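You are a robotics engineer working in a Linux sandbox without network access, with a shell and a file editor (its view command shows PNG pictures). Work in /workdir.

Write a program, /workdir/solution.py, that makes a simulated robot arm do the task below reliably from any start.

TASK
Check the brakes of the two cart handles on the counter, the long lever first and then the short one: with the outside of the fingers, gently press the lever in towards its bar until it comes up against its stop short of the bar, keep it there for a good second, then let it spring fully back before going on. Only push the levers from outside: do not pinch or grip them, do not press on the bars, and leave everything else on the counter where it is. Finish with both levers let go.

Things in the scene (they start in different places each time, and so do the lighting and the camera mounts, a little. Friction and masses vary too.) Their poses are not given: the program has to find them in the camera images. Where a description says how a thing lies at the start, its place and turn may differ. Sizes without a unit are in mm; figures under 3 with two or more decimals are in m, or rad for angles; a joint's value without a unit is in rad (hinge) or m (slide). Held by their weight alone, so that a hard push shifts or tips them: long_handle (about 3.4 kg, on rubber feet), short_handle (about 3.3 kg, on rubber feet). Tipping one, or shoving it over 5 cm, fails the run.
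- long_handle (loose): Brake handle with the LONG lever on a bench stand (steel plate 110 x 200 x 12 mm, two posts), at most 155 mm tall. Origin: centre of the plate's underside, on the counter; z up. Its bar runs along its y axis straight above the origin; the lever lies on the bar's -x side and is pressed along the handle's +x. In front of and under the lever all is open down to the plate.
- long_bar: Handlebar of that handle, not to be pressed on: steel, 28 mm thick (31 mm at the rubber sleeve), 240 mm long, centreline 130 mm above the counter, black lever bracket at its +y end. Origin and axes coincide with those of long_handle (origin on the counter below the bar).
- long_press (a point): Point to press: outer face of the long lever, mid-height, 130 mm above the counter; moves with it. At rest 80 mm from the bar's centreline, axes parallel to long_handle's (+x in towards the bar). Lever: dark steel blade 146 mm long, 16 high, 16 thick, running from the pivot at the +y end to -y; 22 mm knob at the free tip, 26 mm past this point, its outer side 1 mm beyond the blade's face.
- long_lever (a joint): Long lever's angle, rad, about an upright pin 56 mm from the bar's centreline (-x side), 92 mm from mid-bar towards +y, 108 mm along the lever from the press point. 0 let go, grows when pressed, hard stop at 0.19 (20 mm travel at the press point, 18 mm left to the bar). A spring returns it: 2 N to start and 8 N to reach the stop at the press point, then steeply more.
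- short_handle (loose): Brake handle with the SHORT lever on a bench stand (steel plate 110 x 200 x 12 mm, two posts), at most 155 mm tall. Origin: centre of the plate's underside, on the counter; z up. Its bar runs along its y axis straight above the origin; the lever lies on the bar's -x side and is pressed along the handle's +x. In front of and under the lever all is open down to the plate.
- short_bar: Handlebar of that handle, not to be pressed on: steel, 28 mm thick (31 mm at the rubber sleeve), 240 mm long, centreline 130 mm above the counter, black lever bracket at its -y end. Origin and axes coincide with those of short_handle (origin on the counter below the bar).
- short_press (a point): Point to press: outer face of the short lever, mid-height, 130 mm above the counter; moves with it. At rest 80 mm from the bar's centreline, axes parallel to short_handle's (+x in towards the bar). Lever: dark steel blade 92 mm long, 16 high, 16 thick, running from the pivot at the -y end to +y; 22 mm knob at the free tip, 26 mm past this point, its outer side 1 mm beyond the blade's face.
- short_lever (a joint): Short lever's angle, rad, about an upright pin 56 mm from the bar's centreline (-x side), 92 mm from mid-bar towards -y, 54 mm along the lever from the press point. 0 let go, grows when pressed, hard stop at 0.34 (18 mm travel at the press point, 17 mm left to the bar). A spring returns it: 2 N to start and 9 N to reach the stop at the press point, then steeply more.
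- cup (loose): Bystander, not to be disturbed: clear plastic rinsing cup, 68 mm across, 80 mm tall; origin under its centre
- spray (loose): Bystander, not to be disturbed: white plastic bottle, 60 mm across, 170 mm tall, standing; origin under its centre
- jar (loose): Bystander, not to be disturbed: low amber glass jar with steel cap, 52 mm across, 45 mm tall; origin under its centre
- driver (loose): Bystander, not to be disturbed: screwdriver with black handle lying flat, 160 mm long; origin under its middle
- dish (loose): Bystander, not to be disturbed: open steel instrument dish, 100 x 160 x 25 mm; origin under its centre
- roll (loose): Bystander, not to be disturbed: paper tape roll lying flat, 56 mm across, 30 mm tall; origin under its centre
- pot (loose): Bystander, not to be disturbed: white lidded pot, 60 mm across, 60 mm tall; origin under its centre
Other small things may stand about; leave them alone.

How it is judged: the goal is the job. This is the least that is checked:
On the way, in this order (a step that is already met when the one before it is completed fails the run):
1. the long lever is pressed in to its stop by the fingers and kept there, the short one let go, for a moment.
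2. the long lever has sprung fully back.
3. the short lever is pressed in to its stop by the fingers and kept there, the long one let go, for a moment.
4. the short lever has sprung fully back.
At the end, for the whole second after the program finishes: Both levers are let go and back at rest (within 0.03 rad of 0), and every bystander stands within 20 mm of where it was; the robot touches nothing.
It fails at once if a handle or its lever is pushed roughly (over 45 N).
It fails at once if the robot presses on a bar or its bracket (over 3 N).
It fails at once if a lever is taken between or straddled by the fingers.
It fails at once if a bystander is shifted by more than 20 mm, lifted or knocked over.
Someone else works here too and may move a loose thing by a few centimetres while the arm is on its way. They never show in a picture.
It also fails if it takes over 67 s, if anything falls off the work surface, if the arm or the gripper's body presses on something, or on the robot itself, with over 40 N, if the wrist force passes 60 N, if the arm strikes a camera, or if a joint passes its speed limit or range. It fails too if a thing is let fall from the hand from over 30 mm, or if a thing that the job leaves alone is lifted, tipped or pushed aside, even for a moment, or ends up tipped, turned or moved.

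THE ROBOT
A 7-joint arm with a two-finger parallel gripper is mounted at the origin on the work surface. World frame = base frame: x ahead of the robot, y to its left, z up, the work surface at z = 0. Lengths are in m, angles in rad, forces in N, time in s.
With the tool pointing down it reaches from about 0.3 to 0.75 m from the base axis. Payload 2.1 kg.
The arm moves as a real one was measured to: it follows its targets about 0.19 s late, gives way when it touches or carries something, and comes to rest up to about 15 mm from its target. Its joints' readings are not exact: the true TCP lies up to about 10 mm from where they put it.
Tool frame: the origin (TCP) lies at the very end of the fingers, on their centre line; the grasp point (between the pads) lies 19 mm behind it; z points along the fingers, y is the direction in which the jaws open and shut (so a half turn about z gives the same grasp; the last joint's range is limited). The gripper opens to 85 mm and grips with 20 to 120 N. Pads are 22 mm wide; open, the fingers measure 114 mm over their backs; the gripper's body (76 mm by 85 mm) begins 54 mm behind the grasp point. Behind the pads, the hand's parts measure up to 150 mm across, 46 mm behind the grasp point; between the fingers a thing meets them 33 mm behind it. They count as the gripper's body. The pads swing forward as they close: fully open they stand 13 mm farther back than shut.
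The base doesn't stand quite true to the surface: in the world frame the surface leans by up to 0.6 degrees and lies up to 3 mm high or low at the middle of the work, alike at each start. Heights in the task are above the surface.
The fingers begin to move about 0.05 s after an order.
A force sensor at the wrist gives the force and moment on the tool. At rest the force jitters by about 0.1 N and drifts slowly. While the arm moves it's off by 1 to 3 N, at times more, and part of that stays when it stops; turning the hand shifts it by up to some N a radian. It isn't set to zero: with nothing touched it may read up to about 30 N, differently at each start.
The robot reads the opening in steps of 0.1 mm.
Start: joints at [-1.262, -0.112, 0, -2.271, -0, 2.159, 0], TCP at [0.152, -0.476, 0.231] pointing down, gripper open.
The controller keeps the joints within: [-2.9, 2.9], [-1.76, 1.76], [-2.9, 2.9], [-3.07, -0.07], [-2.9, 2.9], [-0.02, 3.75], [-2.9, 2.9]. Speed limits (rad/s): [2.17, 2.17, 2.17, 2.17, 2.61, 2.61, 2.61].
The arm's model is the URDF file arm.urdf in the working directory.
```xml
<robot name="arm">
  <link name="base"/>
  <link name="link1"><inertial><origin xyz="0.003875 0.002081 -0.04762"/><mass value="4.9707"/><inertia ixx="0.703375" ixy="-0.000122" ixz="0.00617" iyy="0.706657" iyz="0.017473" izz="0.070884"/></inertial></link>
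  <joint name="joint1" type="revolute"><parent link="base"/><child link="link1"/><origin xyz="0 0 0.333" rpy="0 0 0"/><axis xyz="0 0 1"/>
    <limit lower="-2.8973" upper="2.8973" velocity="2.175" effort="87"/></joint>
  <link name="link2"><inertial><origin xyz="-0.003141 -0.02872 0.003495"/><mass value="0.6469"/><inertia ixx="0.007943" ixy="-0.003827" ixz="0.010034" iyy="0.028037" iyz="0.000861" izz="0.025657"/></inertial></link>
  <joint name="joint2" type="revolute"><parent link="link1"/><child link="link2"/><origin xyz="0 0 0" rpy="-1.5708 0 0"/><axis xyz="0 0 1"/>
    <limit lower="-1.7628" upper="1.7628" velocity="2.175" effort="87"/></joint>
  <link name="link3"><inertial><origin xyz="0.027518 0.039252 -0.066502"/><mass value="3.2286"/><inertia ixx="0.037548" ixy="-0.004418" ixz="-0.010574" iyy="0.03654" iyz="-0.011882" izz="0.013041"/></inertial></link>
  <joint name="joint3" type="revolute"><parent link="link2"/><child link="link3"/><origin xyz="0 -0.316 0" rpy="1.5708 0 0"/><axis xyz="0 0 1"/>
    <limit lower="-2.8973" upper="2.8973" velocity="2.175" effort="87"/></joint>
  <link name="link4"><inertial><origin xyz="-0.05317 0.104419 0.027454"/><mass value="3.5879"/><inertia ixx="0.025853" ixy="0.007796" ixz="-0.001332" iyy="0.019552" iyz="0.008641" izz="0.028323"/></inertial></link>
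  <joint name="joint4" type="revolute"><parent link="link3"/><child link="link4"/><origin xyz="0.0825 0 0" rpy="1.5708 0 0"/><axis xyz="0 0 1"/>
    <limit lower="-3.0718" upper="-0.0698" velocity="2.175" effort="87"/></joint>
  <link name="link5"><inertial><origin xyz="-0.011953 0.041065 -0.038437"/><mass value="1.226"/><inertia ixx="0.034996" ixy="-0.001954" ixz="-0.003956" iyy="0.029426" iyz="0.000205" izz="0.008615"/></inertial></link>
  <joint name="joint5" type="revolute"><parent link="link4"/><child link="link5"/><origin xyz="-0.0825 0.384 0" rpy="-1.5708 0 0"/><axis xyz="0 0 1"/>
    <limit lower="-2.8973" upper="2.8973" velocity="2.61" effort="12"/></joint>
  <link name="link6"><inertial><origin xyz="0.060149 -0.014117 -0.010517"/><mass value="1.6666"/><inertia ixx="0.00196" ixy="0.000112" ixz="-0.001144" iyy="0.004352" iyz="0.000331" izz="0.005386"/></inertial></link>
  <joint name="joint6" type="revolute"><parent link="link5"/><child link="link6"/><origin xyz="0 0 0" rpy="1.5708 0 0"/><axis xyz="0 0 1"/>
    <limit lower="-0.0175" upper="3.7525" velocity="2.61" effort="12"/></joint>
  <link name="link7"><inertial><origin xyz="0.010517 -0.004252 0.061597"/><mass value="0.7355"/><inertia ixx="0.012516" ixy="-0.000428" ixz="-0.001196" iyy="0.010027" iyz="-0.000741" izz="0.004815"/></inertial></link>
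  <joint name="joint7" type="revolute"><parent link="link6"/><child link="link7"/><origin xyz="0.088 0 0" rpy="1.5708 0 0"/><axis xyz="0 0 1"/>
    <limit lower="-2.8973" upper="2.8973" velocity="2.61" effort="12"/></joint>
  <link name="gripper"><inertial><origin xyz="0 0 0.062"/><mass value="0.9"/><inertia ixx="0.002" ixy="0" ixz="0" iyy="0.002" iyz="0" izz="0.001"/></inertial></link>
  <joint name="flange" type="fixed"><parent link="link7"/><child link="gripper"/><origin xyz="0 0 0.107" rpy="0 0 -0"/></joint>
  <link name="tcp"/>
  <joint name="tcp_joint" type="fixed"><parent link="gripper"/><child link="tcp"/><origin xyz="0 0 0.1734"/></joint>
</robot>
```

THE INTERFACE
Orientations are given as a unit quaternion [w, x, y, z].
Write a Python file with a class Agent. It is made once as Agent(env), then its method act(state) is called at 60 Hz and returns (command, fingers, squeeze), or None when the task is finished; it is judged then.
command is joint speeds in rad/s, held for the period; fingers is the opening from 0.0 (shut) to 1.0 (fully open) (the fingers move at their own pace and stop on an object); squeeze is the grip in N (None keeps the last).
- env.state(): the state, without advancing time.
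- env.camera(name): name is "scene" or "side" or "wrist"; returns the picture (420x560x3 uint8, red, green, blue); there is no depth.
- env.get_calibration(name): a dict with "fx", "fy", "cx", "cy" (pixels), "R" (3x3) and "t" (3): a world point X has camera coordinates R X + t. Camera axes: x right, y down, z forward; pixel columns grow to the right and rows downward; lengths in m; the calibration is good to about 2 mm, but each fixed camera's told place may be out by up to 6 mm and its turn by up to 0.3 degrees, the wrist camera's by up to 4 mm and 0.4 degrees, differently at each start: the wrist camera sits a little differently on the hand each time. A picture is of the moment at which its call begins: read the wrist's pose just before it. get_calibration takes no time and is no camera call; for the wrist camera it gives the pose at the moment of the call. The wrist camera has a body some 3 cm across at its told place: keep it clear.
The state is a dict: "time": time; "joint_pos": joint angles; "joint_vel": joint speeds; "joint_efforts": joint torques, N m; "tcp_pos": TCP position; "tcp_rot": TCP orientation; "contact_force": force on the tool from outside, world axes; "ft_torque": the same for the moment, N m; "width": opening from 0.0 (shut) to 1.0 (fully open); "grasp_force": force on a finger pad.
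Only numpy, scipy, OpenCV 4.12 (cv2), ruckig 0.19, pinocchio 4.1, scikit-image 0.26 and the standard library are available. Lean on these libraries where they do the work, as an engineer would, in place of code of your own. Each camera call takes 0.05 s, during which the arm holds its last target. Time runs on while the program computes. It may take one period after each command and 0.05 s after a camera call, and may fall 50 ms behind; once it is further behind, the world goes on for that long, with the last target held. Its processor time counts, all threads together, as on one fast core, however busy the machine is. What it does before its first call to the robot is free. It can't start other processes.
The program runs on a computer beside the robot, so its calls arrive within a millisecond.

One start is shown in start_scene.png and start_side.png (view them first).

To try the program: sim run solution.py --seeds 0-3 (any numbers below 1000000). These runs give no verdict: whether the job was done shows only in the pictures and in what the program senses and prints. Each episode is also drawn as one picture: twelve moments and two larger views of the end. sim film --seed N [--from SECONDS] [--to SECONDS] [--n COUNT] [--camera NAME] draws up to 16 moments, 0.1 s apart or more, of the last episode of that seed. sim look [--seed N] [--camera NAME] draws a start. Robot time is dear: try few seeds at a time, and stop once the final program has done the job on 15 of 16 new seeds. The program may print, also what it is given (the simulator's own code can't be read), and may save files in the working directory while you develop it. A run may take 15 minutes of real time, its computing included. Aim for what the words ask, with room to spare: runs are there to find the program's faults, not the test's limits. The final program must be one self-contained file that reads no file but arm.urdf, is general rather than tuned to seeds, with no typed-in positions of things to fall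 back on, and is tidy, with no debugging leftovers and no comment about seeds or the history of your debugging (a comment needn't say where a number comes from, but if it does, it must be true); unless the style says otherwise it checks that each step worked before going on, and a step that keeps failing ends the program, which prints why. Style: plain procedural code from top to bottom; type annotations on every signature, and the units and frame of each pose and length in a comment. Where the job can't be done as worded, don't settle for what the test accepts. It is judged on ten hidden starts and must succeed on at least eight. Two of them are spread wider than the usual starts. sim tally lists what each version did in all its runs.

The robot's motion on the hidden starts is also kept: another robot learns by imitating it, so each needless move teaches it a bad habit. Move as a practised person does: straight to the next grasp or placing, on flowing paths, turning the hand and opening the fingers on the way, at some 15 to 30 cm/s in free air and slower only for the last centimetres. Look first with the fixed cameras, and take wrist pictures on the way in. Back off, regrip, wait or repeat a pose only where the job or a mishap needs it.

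View /workdir/start_scene.png

View /workdir/start_side.png

```bash
cd /workdir; ls -la; sim --help; sim run --help; sim look --help; sim film --help; nproc; python -V
```

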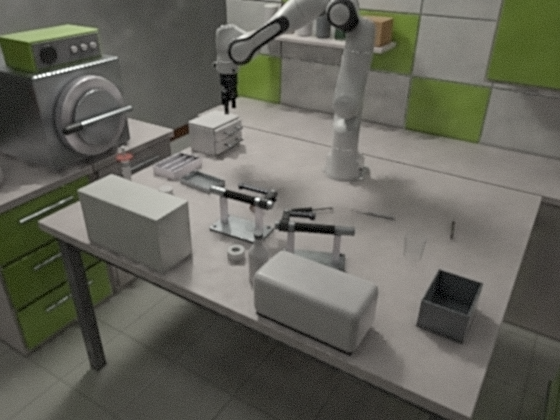

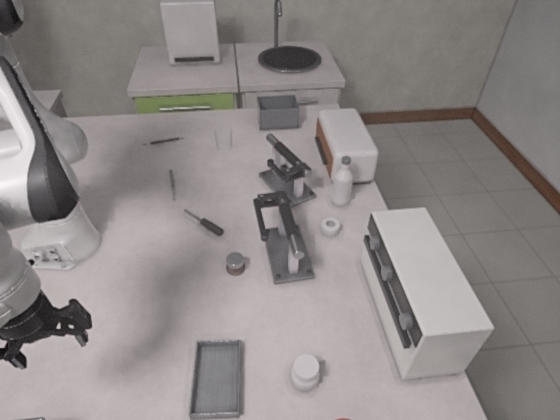

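```text
total 640
drwxr-xr-x  3 agent agent   4096 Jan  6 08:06 .
drwxr-xr-x 23 root  root    4096 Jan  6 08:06 ..
-rw-r--r--  1 agent agent   3563 Jan  1  1970 arm.urdf
drwxr-xr-x  2 agent agent   4096 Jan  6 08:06 pics
-rw-r--r--  1 agent agent 356454 Jan  1  1970 start_scene.png
-rw-r--r--  1 agent agent 275332 Jan  1  1970 start_side.png
usage: sim [-h] {run,look,film,tally} ...

positional arguments:
  {run,look,film,tally}

options:
  -h, --help            show this help message and exit
usage: sim run [-h] [--seeds SEEDS] [--film] program

positional arguments:
  program

options:
  -h, --help     show this help message and exit
  --seeds SEEDS
  --film
usage: sim look [-h] [--seed SEED] [--camera CAMERA]

options:
  -h, --help       show this help message and exit
  --seed SEED
  --camera CAMERA
usage: sim film [-h] [--seed SEED] [--from START] [--to STOP] [--n N]
                [--camera CAMERA]

options:
  -h, --help       show this help message and exit
  --seed SEED
  --from START
  --to STOP
  --n N
  --camera CAMERA
4
Python 3.13.15
```

```bash
cd /workdir; for s in 0 1 2; do sim look --seed $s; done; sim look --seed 0 --camera wrist;  ls -la pics; sim tally; python -c "import cv2,pinocchio,ruckig,matplotlib"
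```

```text
picture: /workdir/pics/look_1.png
picture: /workdir/pics/look_2.png
picture: /workdir/pics/look_3.png
picture: /workdir/pics/look_4.png
total 1324
drwxr-xr-x 2 agent agent   4096 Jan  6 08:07 .
drwxr-xr-x 3 agent agent   4096 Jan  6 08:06 ..
-rw-r--r-- 1 agent agent 344006 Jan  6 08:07 look_1.png
-rw-r--r-- 1 agent agent 351978 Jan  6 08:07 look_2.png
-rw-r--r-- 1 agent agent 348963 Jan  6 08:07 look_3.png
-rw-r--r-- 1 agent agent 297941 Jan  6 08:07 look_4.png
no runs yet
Traceback (most recent call last):
  File "<string>", line 1, in <module>
    import cv2,pinocchio,ruckig,matplotlib
ModuleNotFoundError: No module named 'matplotlib'
```

```bash
cd /workdir; python -c "
import cv2,numpy as np
I=[cv2.imread(f'pics/look_{i}.png') for i in (1,2,3,4)]
print([i.shape for i in I])
cv2.imwrite('m.png',np.vstack([np.hstack(I[:2]),np.hstack(I[2:])]))"
```

View /workdir/m.png

```text
[(420, 560, 3), (420, 560, 3), (420, 560, 3), (420, 560, 3)]
```

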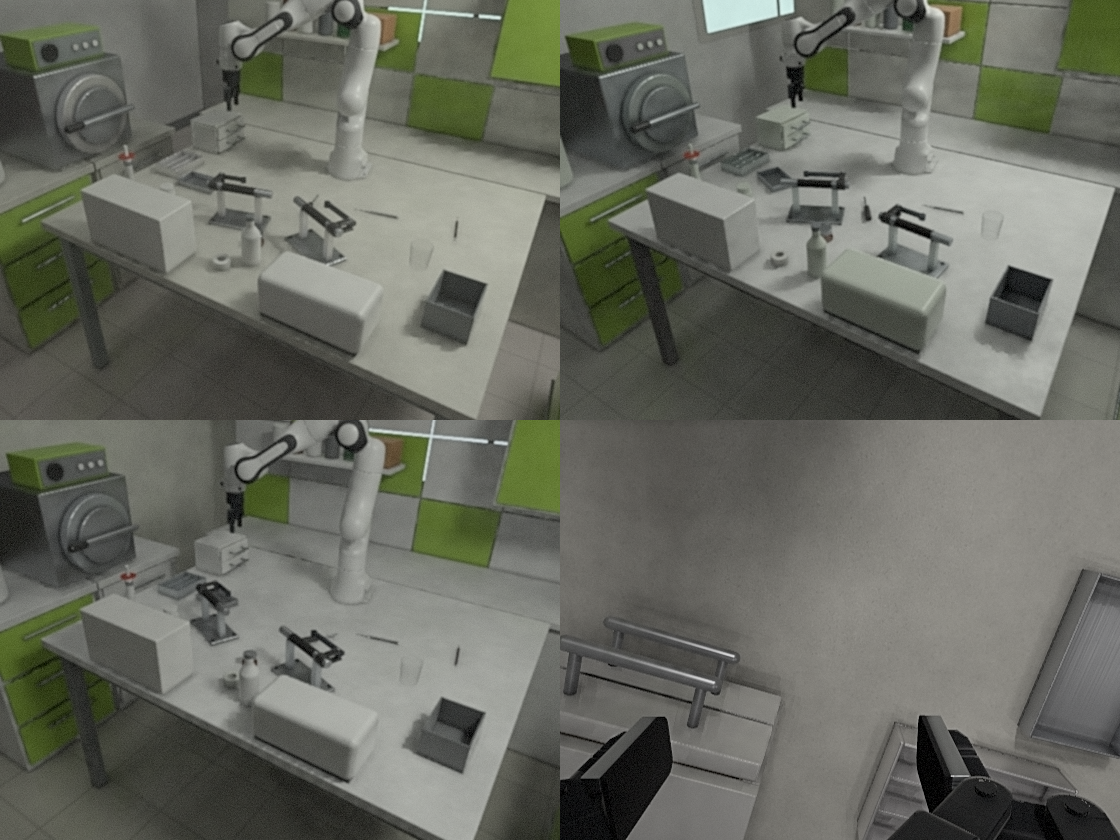

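```bash
cd /workdir; mkdir -p data; cat > dump.py <<'E'
import numpy as np, pickle, os, time
class Agent:
    def __init__(s, env): s.env=env
    def act(s, st):
        d={'state':st}
        for n in ('scene','side','wrist'):
            d[n]=(s.env.get_calibration(n), s.env.camera(n))
        k=len(os.listdir('data'))
        name='data/start_%d.pkl'%(time.time_ns()//1000%10**10)
        pickle.dump(d,open(name,'wb'))
        print(name)
        np.set_printoptions(precision=4,suppress=True)
        print(st); print({n:d[n][0] for n in ('scene','side','wrist')})
        return None
E
time sim run dump.py --seeds 0-1; ls data
```

```text
seed 0: ran (1.45 s)
  peaks (forces smoothed over 0.04 s; joint_speed as a share of its limit): {'wrist_N': 0.04, 'joint_speed': 0.0}
  printed:
    data/start_2877557264.pkl
    {'time': 0.0, 'joint_pos': array([-1.262 , -0.1108,  0.0001, -2.2703, -0.    ,  2.1594,  0.    ]), 'joint_vel': array([-0.0007, -0.0007, -0.0003, -0.0005, -0.    ,  0.0013,  0.0005]), 'joint_efforts': array([  0.0416, -26.1215,  -0.068 ,  22.4372,   0.5827,   2.438 ,
             0.0274]), 'tcp_pos': array([ 0.1521, -0.4765,  0.2312]), 'tcp_rot': array([-0.    ,  0.8075, -0.5899, -0.    ]), 'contact_force': array([ 2.5895,  4.8599, -8.1329]), 'ft_torque': array([ 0.156 , -0.0082,  0.0433]), 'grasp_force': 0.0, 'width': 1.0005386416861828}
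    {'scene': {'fx': 482.95802613756194, 'fy': 482.95802613756194, 'cx': 270.7712053697795, 'cy': 213.17718245443956, 'R': array([[-0.536 ,  0.8441,  0.0121],
           [ 0.4255,  0.2825, -0.8597],
           [-0.7291, -0.4557, -0.5106]]), 't': array([ 0.3152, -0.1708,  2.0686])}, 'side': {'fx': 397.6452532435256, 'fy': 397.6452532435256, 'cx': 275.7696425206971, 'cy': 208.09942252448687, 'R': array([[ 0.9891, -0.1465, -0.0151],
           [-0.1099, -0.6657, -0.7381],
           [ 0.0981,  0.7317, -0.6745]]), 't': array([-0.5891,  0.1371,  1.1654])}, 'wrist': {'fx': 415.22156770018046, 'fy': 415.22156770018046, 'cx': 284.3993173844002, 'cy': 218.06723310915348, 'R': array([[ 0.9528,  0.3035,  0.0009],
           [ 0.2908, -0.9138,  0.2837],
           [ 0.0869, -0.27  , -0.9589]]), 't': array([-0.0201, -0.5171,  0.237 ])}}
seed 1: ran (1.45 s)
  peaks (forces smoothed over 0.04 s; joint_speed as a share of its limit): {'wrist_N': 0.04, 'joint_speed': 0.0}
  printed:
    data/start_2879754912.pkl
    {'time': 0.0, 'joint_pos': array([-1.262 , -0.1108,  0.0001, -2.2703,  0.    ,  2.1594, -0.    ]), 'joint_vel': array([-0.0006, -0.0005,  0.0009,  0.0001,  0.0001,  0.0008,  0.0007]), 'joint_efforts': array([  0.0424, -26.1161,  -0.0654,  22.4437,   0.5875,   2.44  ,
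             0.0273]), 'tcp_pos': array([ 0.1521, -0.4765,  0.2312]), 'tcp_rot': array([-0.    ,  0.8075, -0.5899, -0.    ]), 'contact_force': array([ 0.6913, -4.7166, -2.0994]), 'ft_torque': array([ 0.012 , -0.0092,  0.0115]), 'grasp_force': 0.0, 'width': 1.0005386416861828}
    {'scene': {'fx': 482.95802613756194, 'fy': 482.95802613756194, 'cx': 270.7712053697795, 'cy': 213.17718245443956, 'R': array([[-0.5494,  0.8355, -0.0141],
           [ 0.4431,  0.277 , -0.8526],
           [-0.7084, -0.4747, -0.5224]]), 't': array([ 0.3425, -0.2023,  2.0557])}, 'side': {'fx': 397.6452532435256, 'fy': 397.6452532435256, 'cx': 275.7696425206971, 'cy': 208.09942252448687, 'R': array([[ 0.9945, -0.1044, -0.0096],
           [-0.0766, -0.661 , -0.7464],
           [ 0.0716,  0.7431, -0.6654]]), 't': array([-0.5776,  0.1287,  1.1777])}, 'wrist': {'fx': 415.22156770018046, 'fy': 415.22156770018046, 'cx': 284.3993173844002, 'cy': 218.06723310915348, 'R': array([[ 0.9528,  0.3035,  0.0009],
           [ 0.2908, -0.9138,  0.2837],
           [ 0.0869, -0.27  , -0.9589]]), 't': array([-0.0201, -0.5171,  0.237 ])}}
2 run
start_2877557264.pkl
start_2879754912.pkl

real	0m8.872s
user	0m0.056s
sys	0m0.027s
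```

```bash
cd /workdir; sim run dump.py --seeds 2-23 > dump.log; python - <<'E'
import re,os,pickle,cv2,numpy as np
os.rename('data/start_2877557264.pkl','data/s0.pkl');os.rename('data/start_2879754912.pkl','data/s1.pkl')
for s,n in re.findall(r'seed (\d+):.*?(data/start_\d+.pkl)',open('dump.log').read(),re.S): os.rename(n,f'data/s{s}.pkl')
for cam,(x0,x1,y0,y1) in (('side',(140,420,90,330)),('scene',(150,430,120,320))):
    T=[cv2.resize(pickle.load(open(f'data/s{s}.pkl','rb'))[cam][1][y0:y1,x0:x1,::-1],None,fx=1.15,fy=1.15) for s in range(24)]
    cv2.imwrite(cam+'.png',np.vstack([np.hstack(T[i:i+6]) for i in range(0,24,6)]))
E
```

View /workdir/side.png

View /workdir/scene.png

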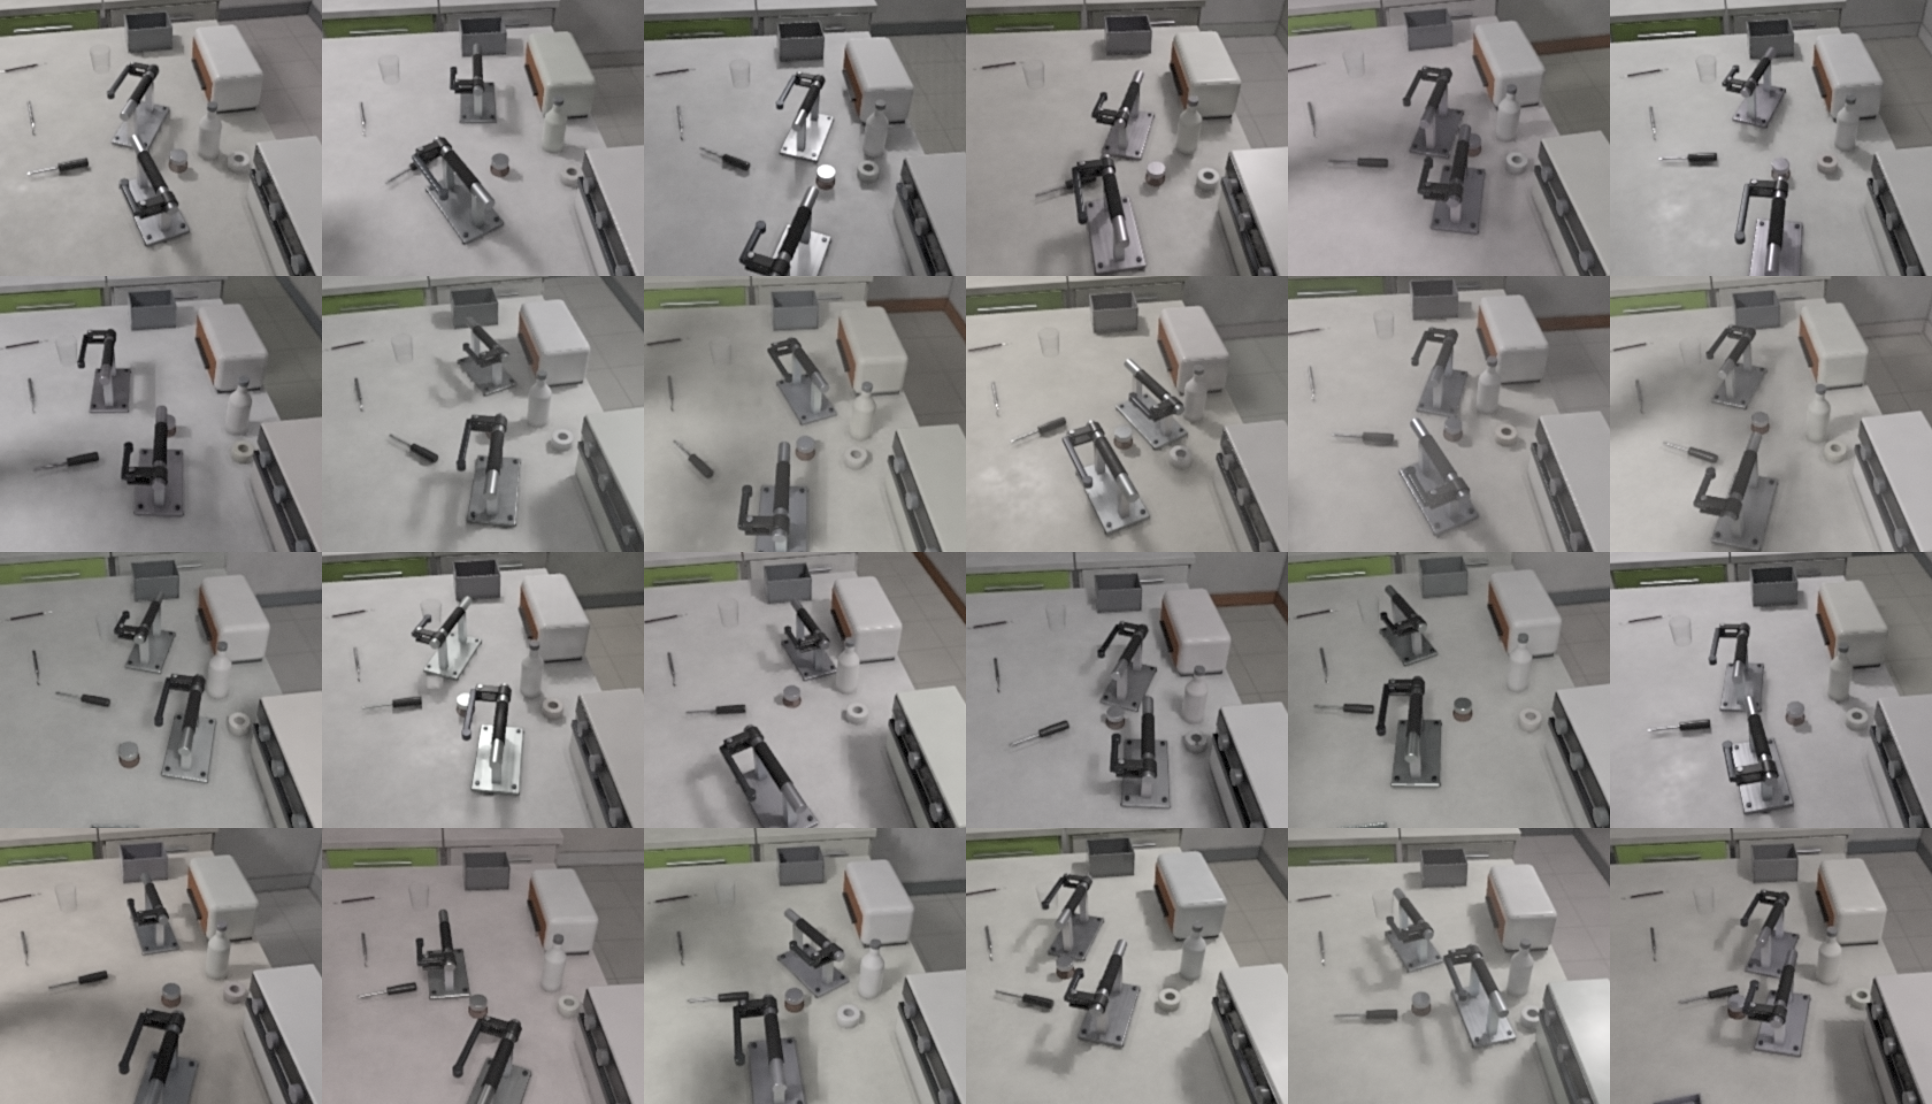

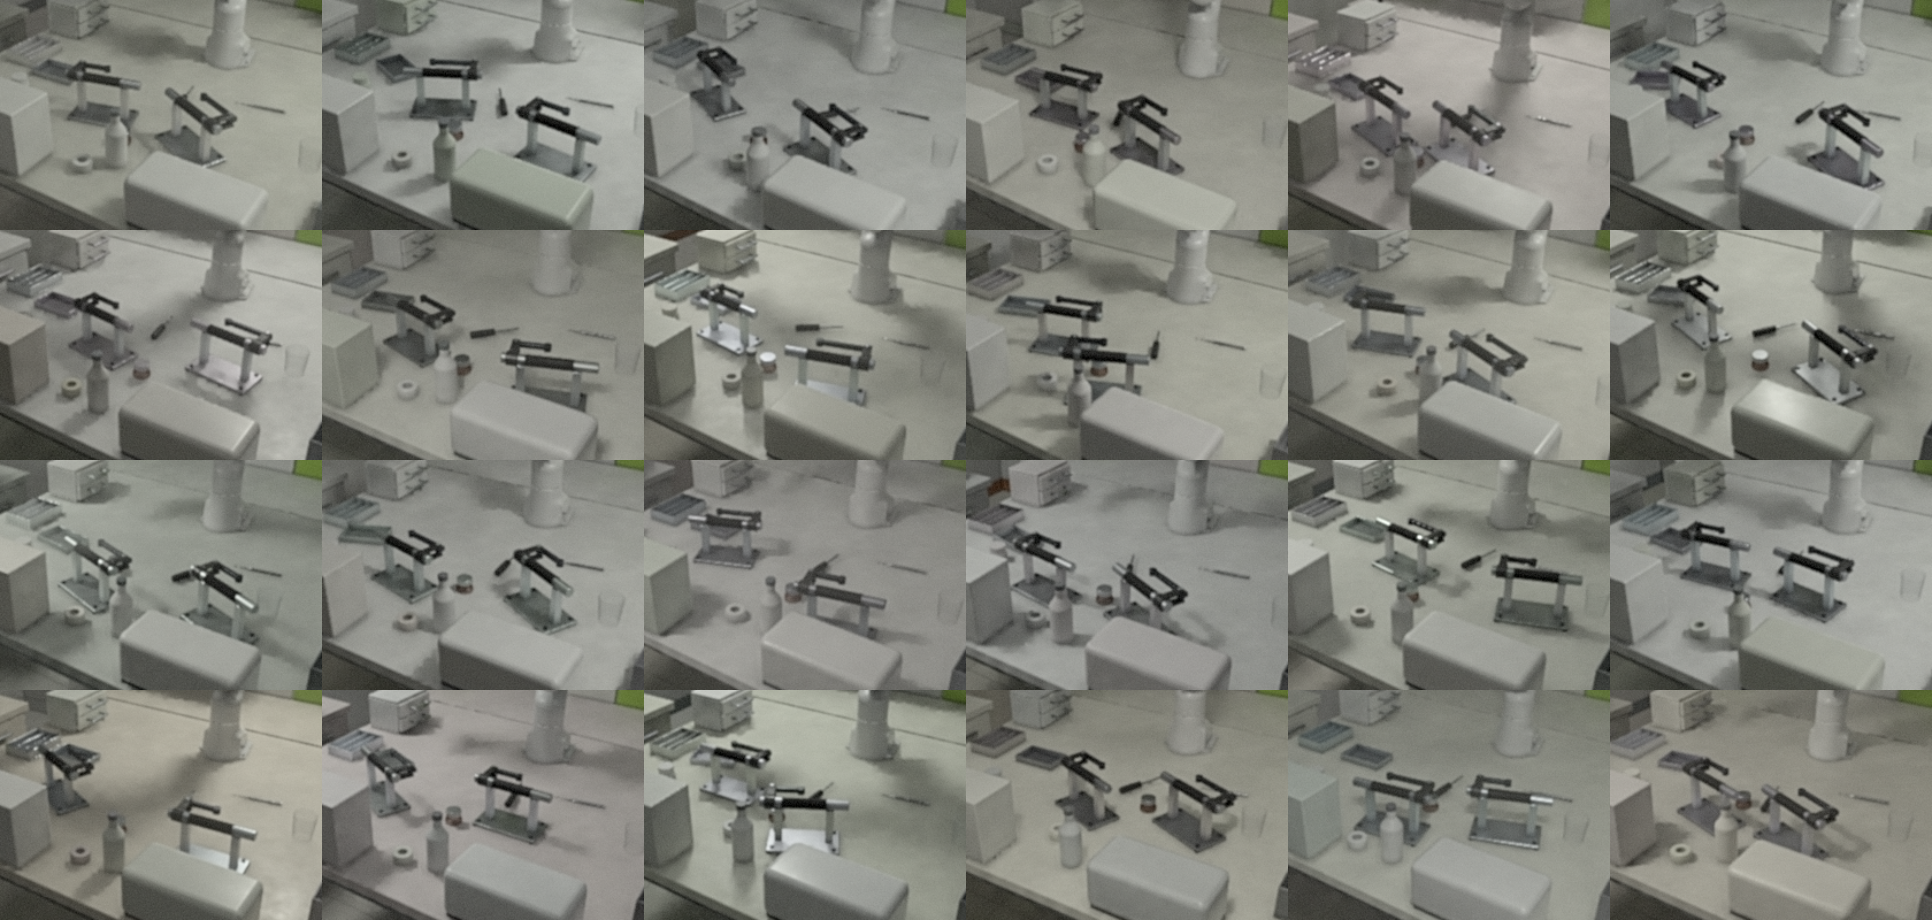

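```bash
cd /workdir; cat > rect.py <<'E'
import pickle,cv2,numpy as np
def rect(cal,img,x0,x1,y0,y1,res,z=0.13):
    K=np.array([[cal['fx'],0,cal['cx']],[0,cal['fy'],cal['cy']],[0,0,1]])
    R,t=cal['R'],cal['t']
    H=K@np.c_[R[:,0]*res,-R[:,1]*res,R@[x0,y1,z]+t]
    return cv2.warpPerspective(img,H,(int((x1-x0)/res),int((y1-y0)/res)),flags=cv2.INTER_CUBIC|cv2.WARP_INVERSE_MAP)
if __name__=='__main__':
    rows=[]
    for cam in ('side','scene'):
        rows.append(np.hstack([rect(*pickle.load(open(f'data/s{s}.pkl','rb'))[cam],0.35,0.75,-0.4,0.4,0.00125)[...,::-1] for s in (0,1,2,9,10,14)]))
    cv2.imwrite('m.png',np.vstack(rows))
E
python rect.py
```

View /workdir/m.png

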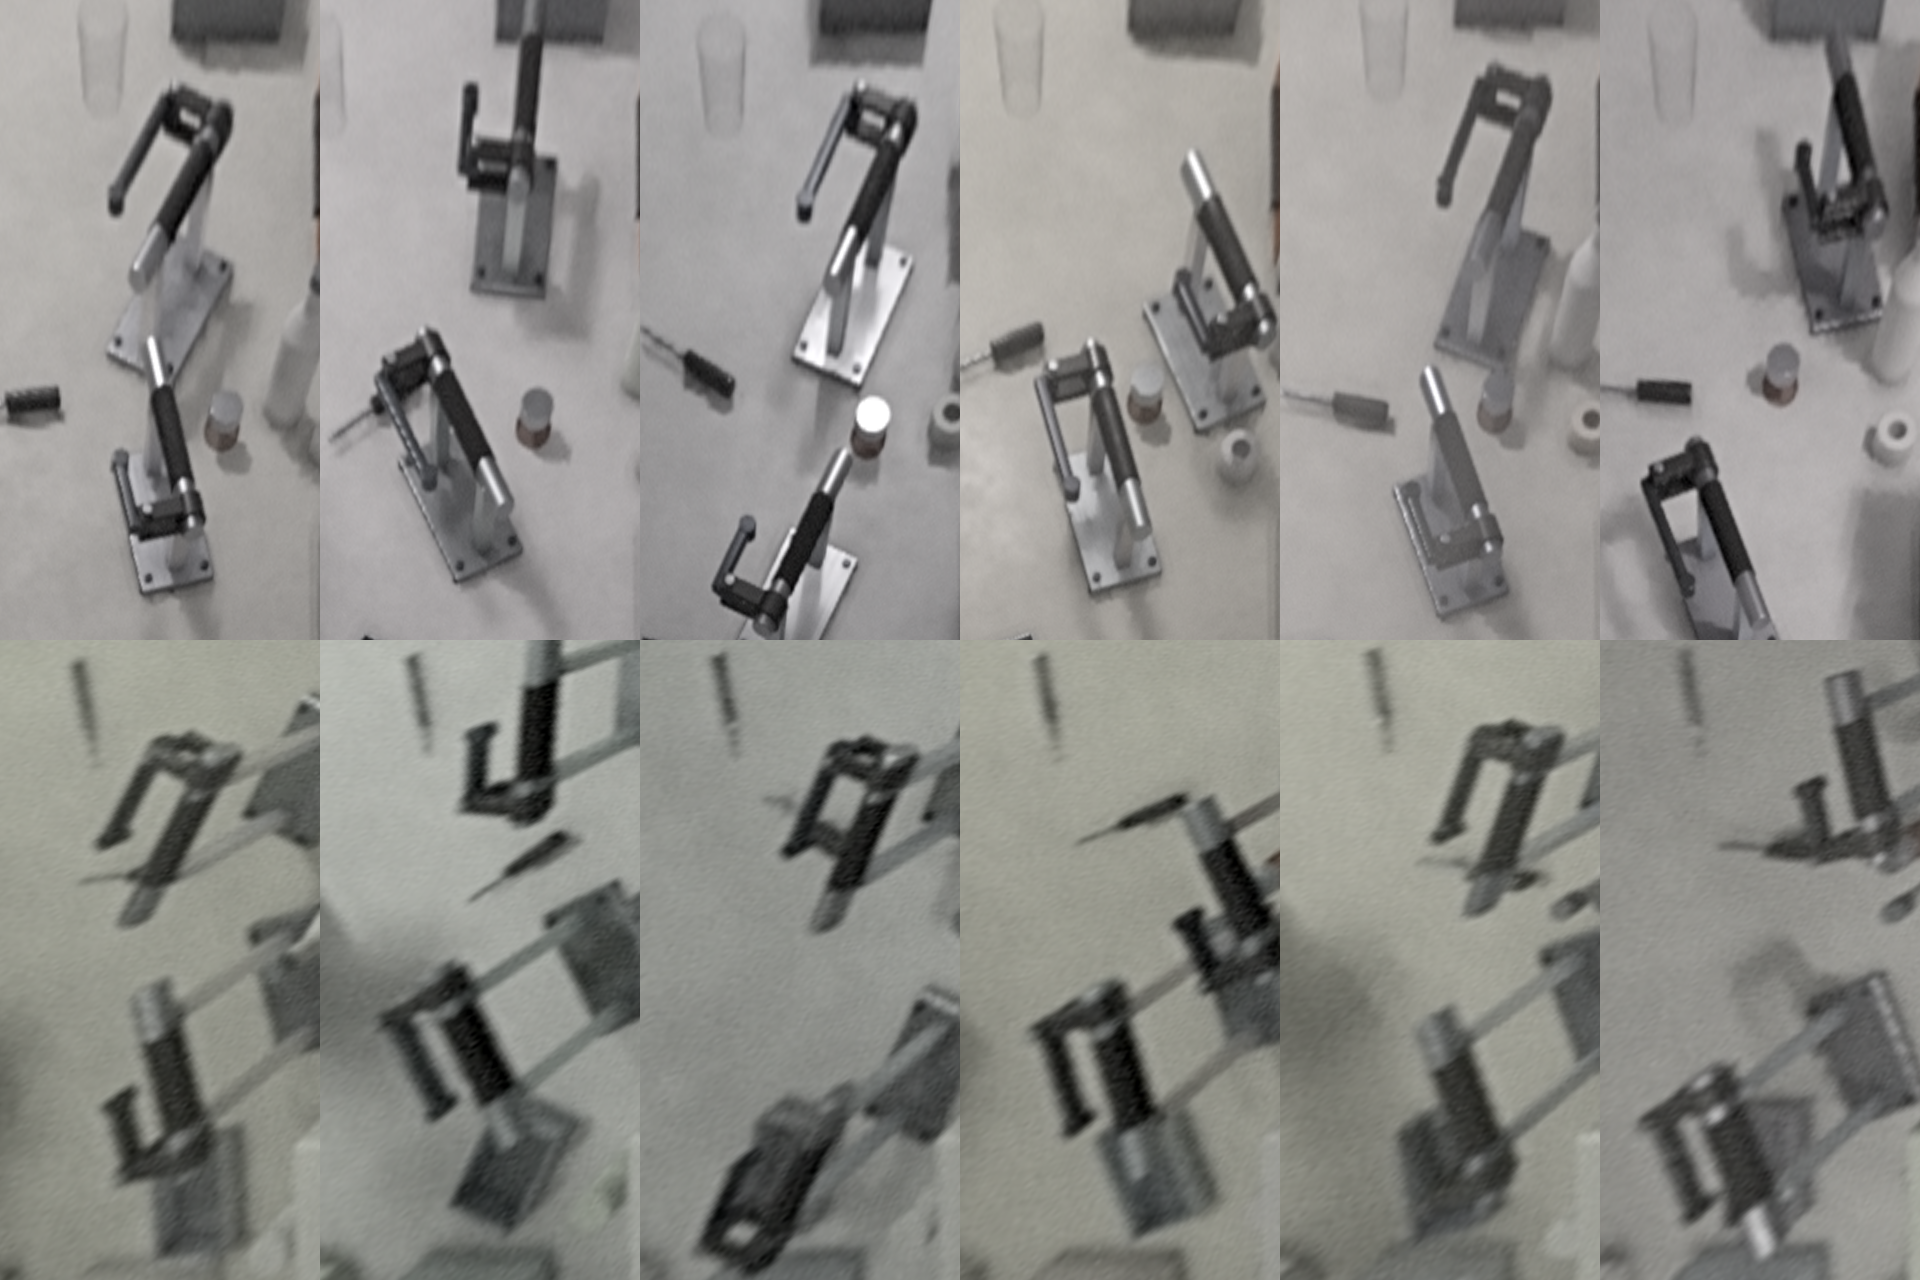

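```bash
cd /workdir; cat > explore.py <<'E'
import numpy as np, pickle, pinocchio as pin
M=pin.buildModelFromUrdf('arm.urdf'); D=M.createData(); F=M.getFrameId('tcp')
def rot(y): c,s=np.cos(y),np.sin(y); return np.array([[c,s,0],[s,-c,0],[0,0,-1.]])
def ik(q,p,yaw):
    q=q.copy()
    for _ in range(3):
        J=pin.computeFrameJacobian(M,D,q,F,pin.LOCAL_WORLD_ALIGNED); pin.framesForwardKinematics(M,D,q); T=D.oMf[F]
        e=np.r_[p-T.translation,pin.log3(rot(yaw)@T.rotation.T)]
        k=[0,1,3,4,5,6]; q[k]+=np.linalg.solve(J[:,k],e)
    return q
class Agent:
    def __init__(s,env): s.env=env; s.g=s.run(); s.log=[]; s.pics=[]
    def act(s,st):
        s.st=st
        r=next(s.g,None)
        if r is None: pickle.dump((s.log,s.pics),open('data/explore.pkl','wb'))
        return r
    def step(s,p,tag):
        q=ik(s.q,p[:3],p[3]); v=(q-s.q)*60; s.q=q; s.p=p
        s.log.append((tag,p.copy(),q.copy(),s.st)); return v,0.0,60.
    def move(s,p,T,tag='m',lin=False):
        p0=s.p.copy(); n=int(T*60)
        for i in range(1,n+1):
            u=i/n; u=u if lin else u**3*(10-15*u+6*u*u)
            yield s.step(p0+(p-p0)*u,tag)
    def pic(s,tag):
        s.pics.append((tag,s.env.state(),s.env.get_calibration('wrist'),s.env.camera('wrist')))
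    def run(s):
        s.q=s.st['joint_pos'].copy(); s.p=np.r_[s.st['tcp_pos'],-1.262]
        for name,x,y,a,py in (('long',0.534,-0.122,0.46,-0.020),('short',0.607,0.285,-0.06,-0.034)):
            def P(u,v,z): return np.array([x+np.cos(a)*u-np.sin(a)*v,y+np.sin(a)*u+np.cos(a)*v,z,a-np.pi/2])
            for z,T in ((0.30,2.5),(0.2,0.8),(0.118,1.0)):
                yield from s.move(P(-0.12,py,z),T); yield from s.move(s.p,0.5,'rest'); s.pic(f'{name}{z}')
            f0=s.st['contact_force']; n=np.array([np.cos(a),np.sin(a),0]); 
            for i in range(500):
                yield s.step(s.p+np.r_[n,0]*0.012/60,name+'push')
                if i%60==59: s.pic(name+'push')
                if -(s.st['contact_force']-f0)@n>11.5: break
            yield from s.move(s.p,1.0,name+'hold'); s.pic(name+'hold')
            yield from s.move(P(-0.12,py,0.118),1.5,name+'back'); yield from s.move(s.p,0.5,name+'rest'); s.pic(name+'back')
            yield from s.move(P(-0.12,py,0.25),1.0)
E
sim run explore.py --seeds 1; python - <<'E'
import pickle,cv2,numpy as np
log,pics=pickle.load(open('/workdir/data/explore.pkl','rb'))
print([p[0] for p in pics])
S=[p for p in pics if 'push' not in p[0] and 'back' not in p[0]]
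T=[p[3][...,::-1] for p in S]
cv2.imwrite('/workdir/m.png',np.vstack([np.hstack(T[:4]),np.hstack(T[4:8])]))
E
```

View /workdir/m.png

```text
seed 1: ran (34.64 s, 0.06 s of it while the program computed)
  peaks (forces smoothed over 0.04 s; joint_speed as a share of its limit): {'wrist_N': 12.86, 'joint_speed': 0.43}
seed 1 drawn, picture: /workdir/pics/film_25_1.png
1 run
['long0.3', 'long0.2', 'long0.118', 'longpush', 'longpush', 'longpush', 'longpush', 'longpush', 'longhold', 'longback', 'short0.3', 'short0.2', 'short0.118', 'shortpush', 'shortpush', 'shortpush', 'shortpush', 'shortpush', 'shortpush', 'shorthold', 'shortback']
```

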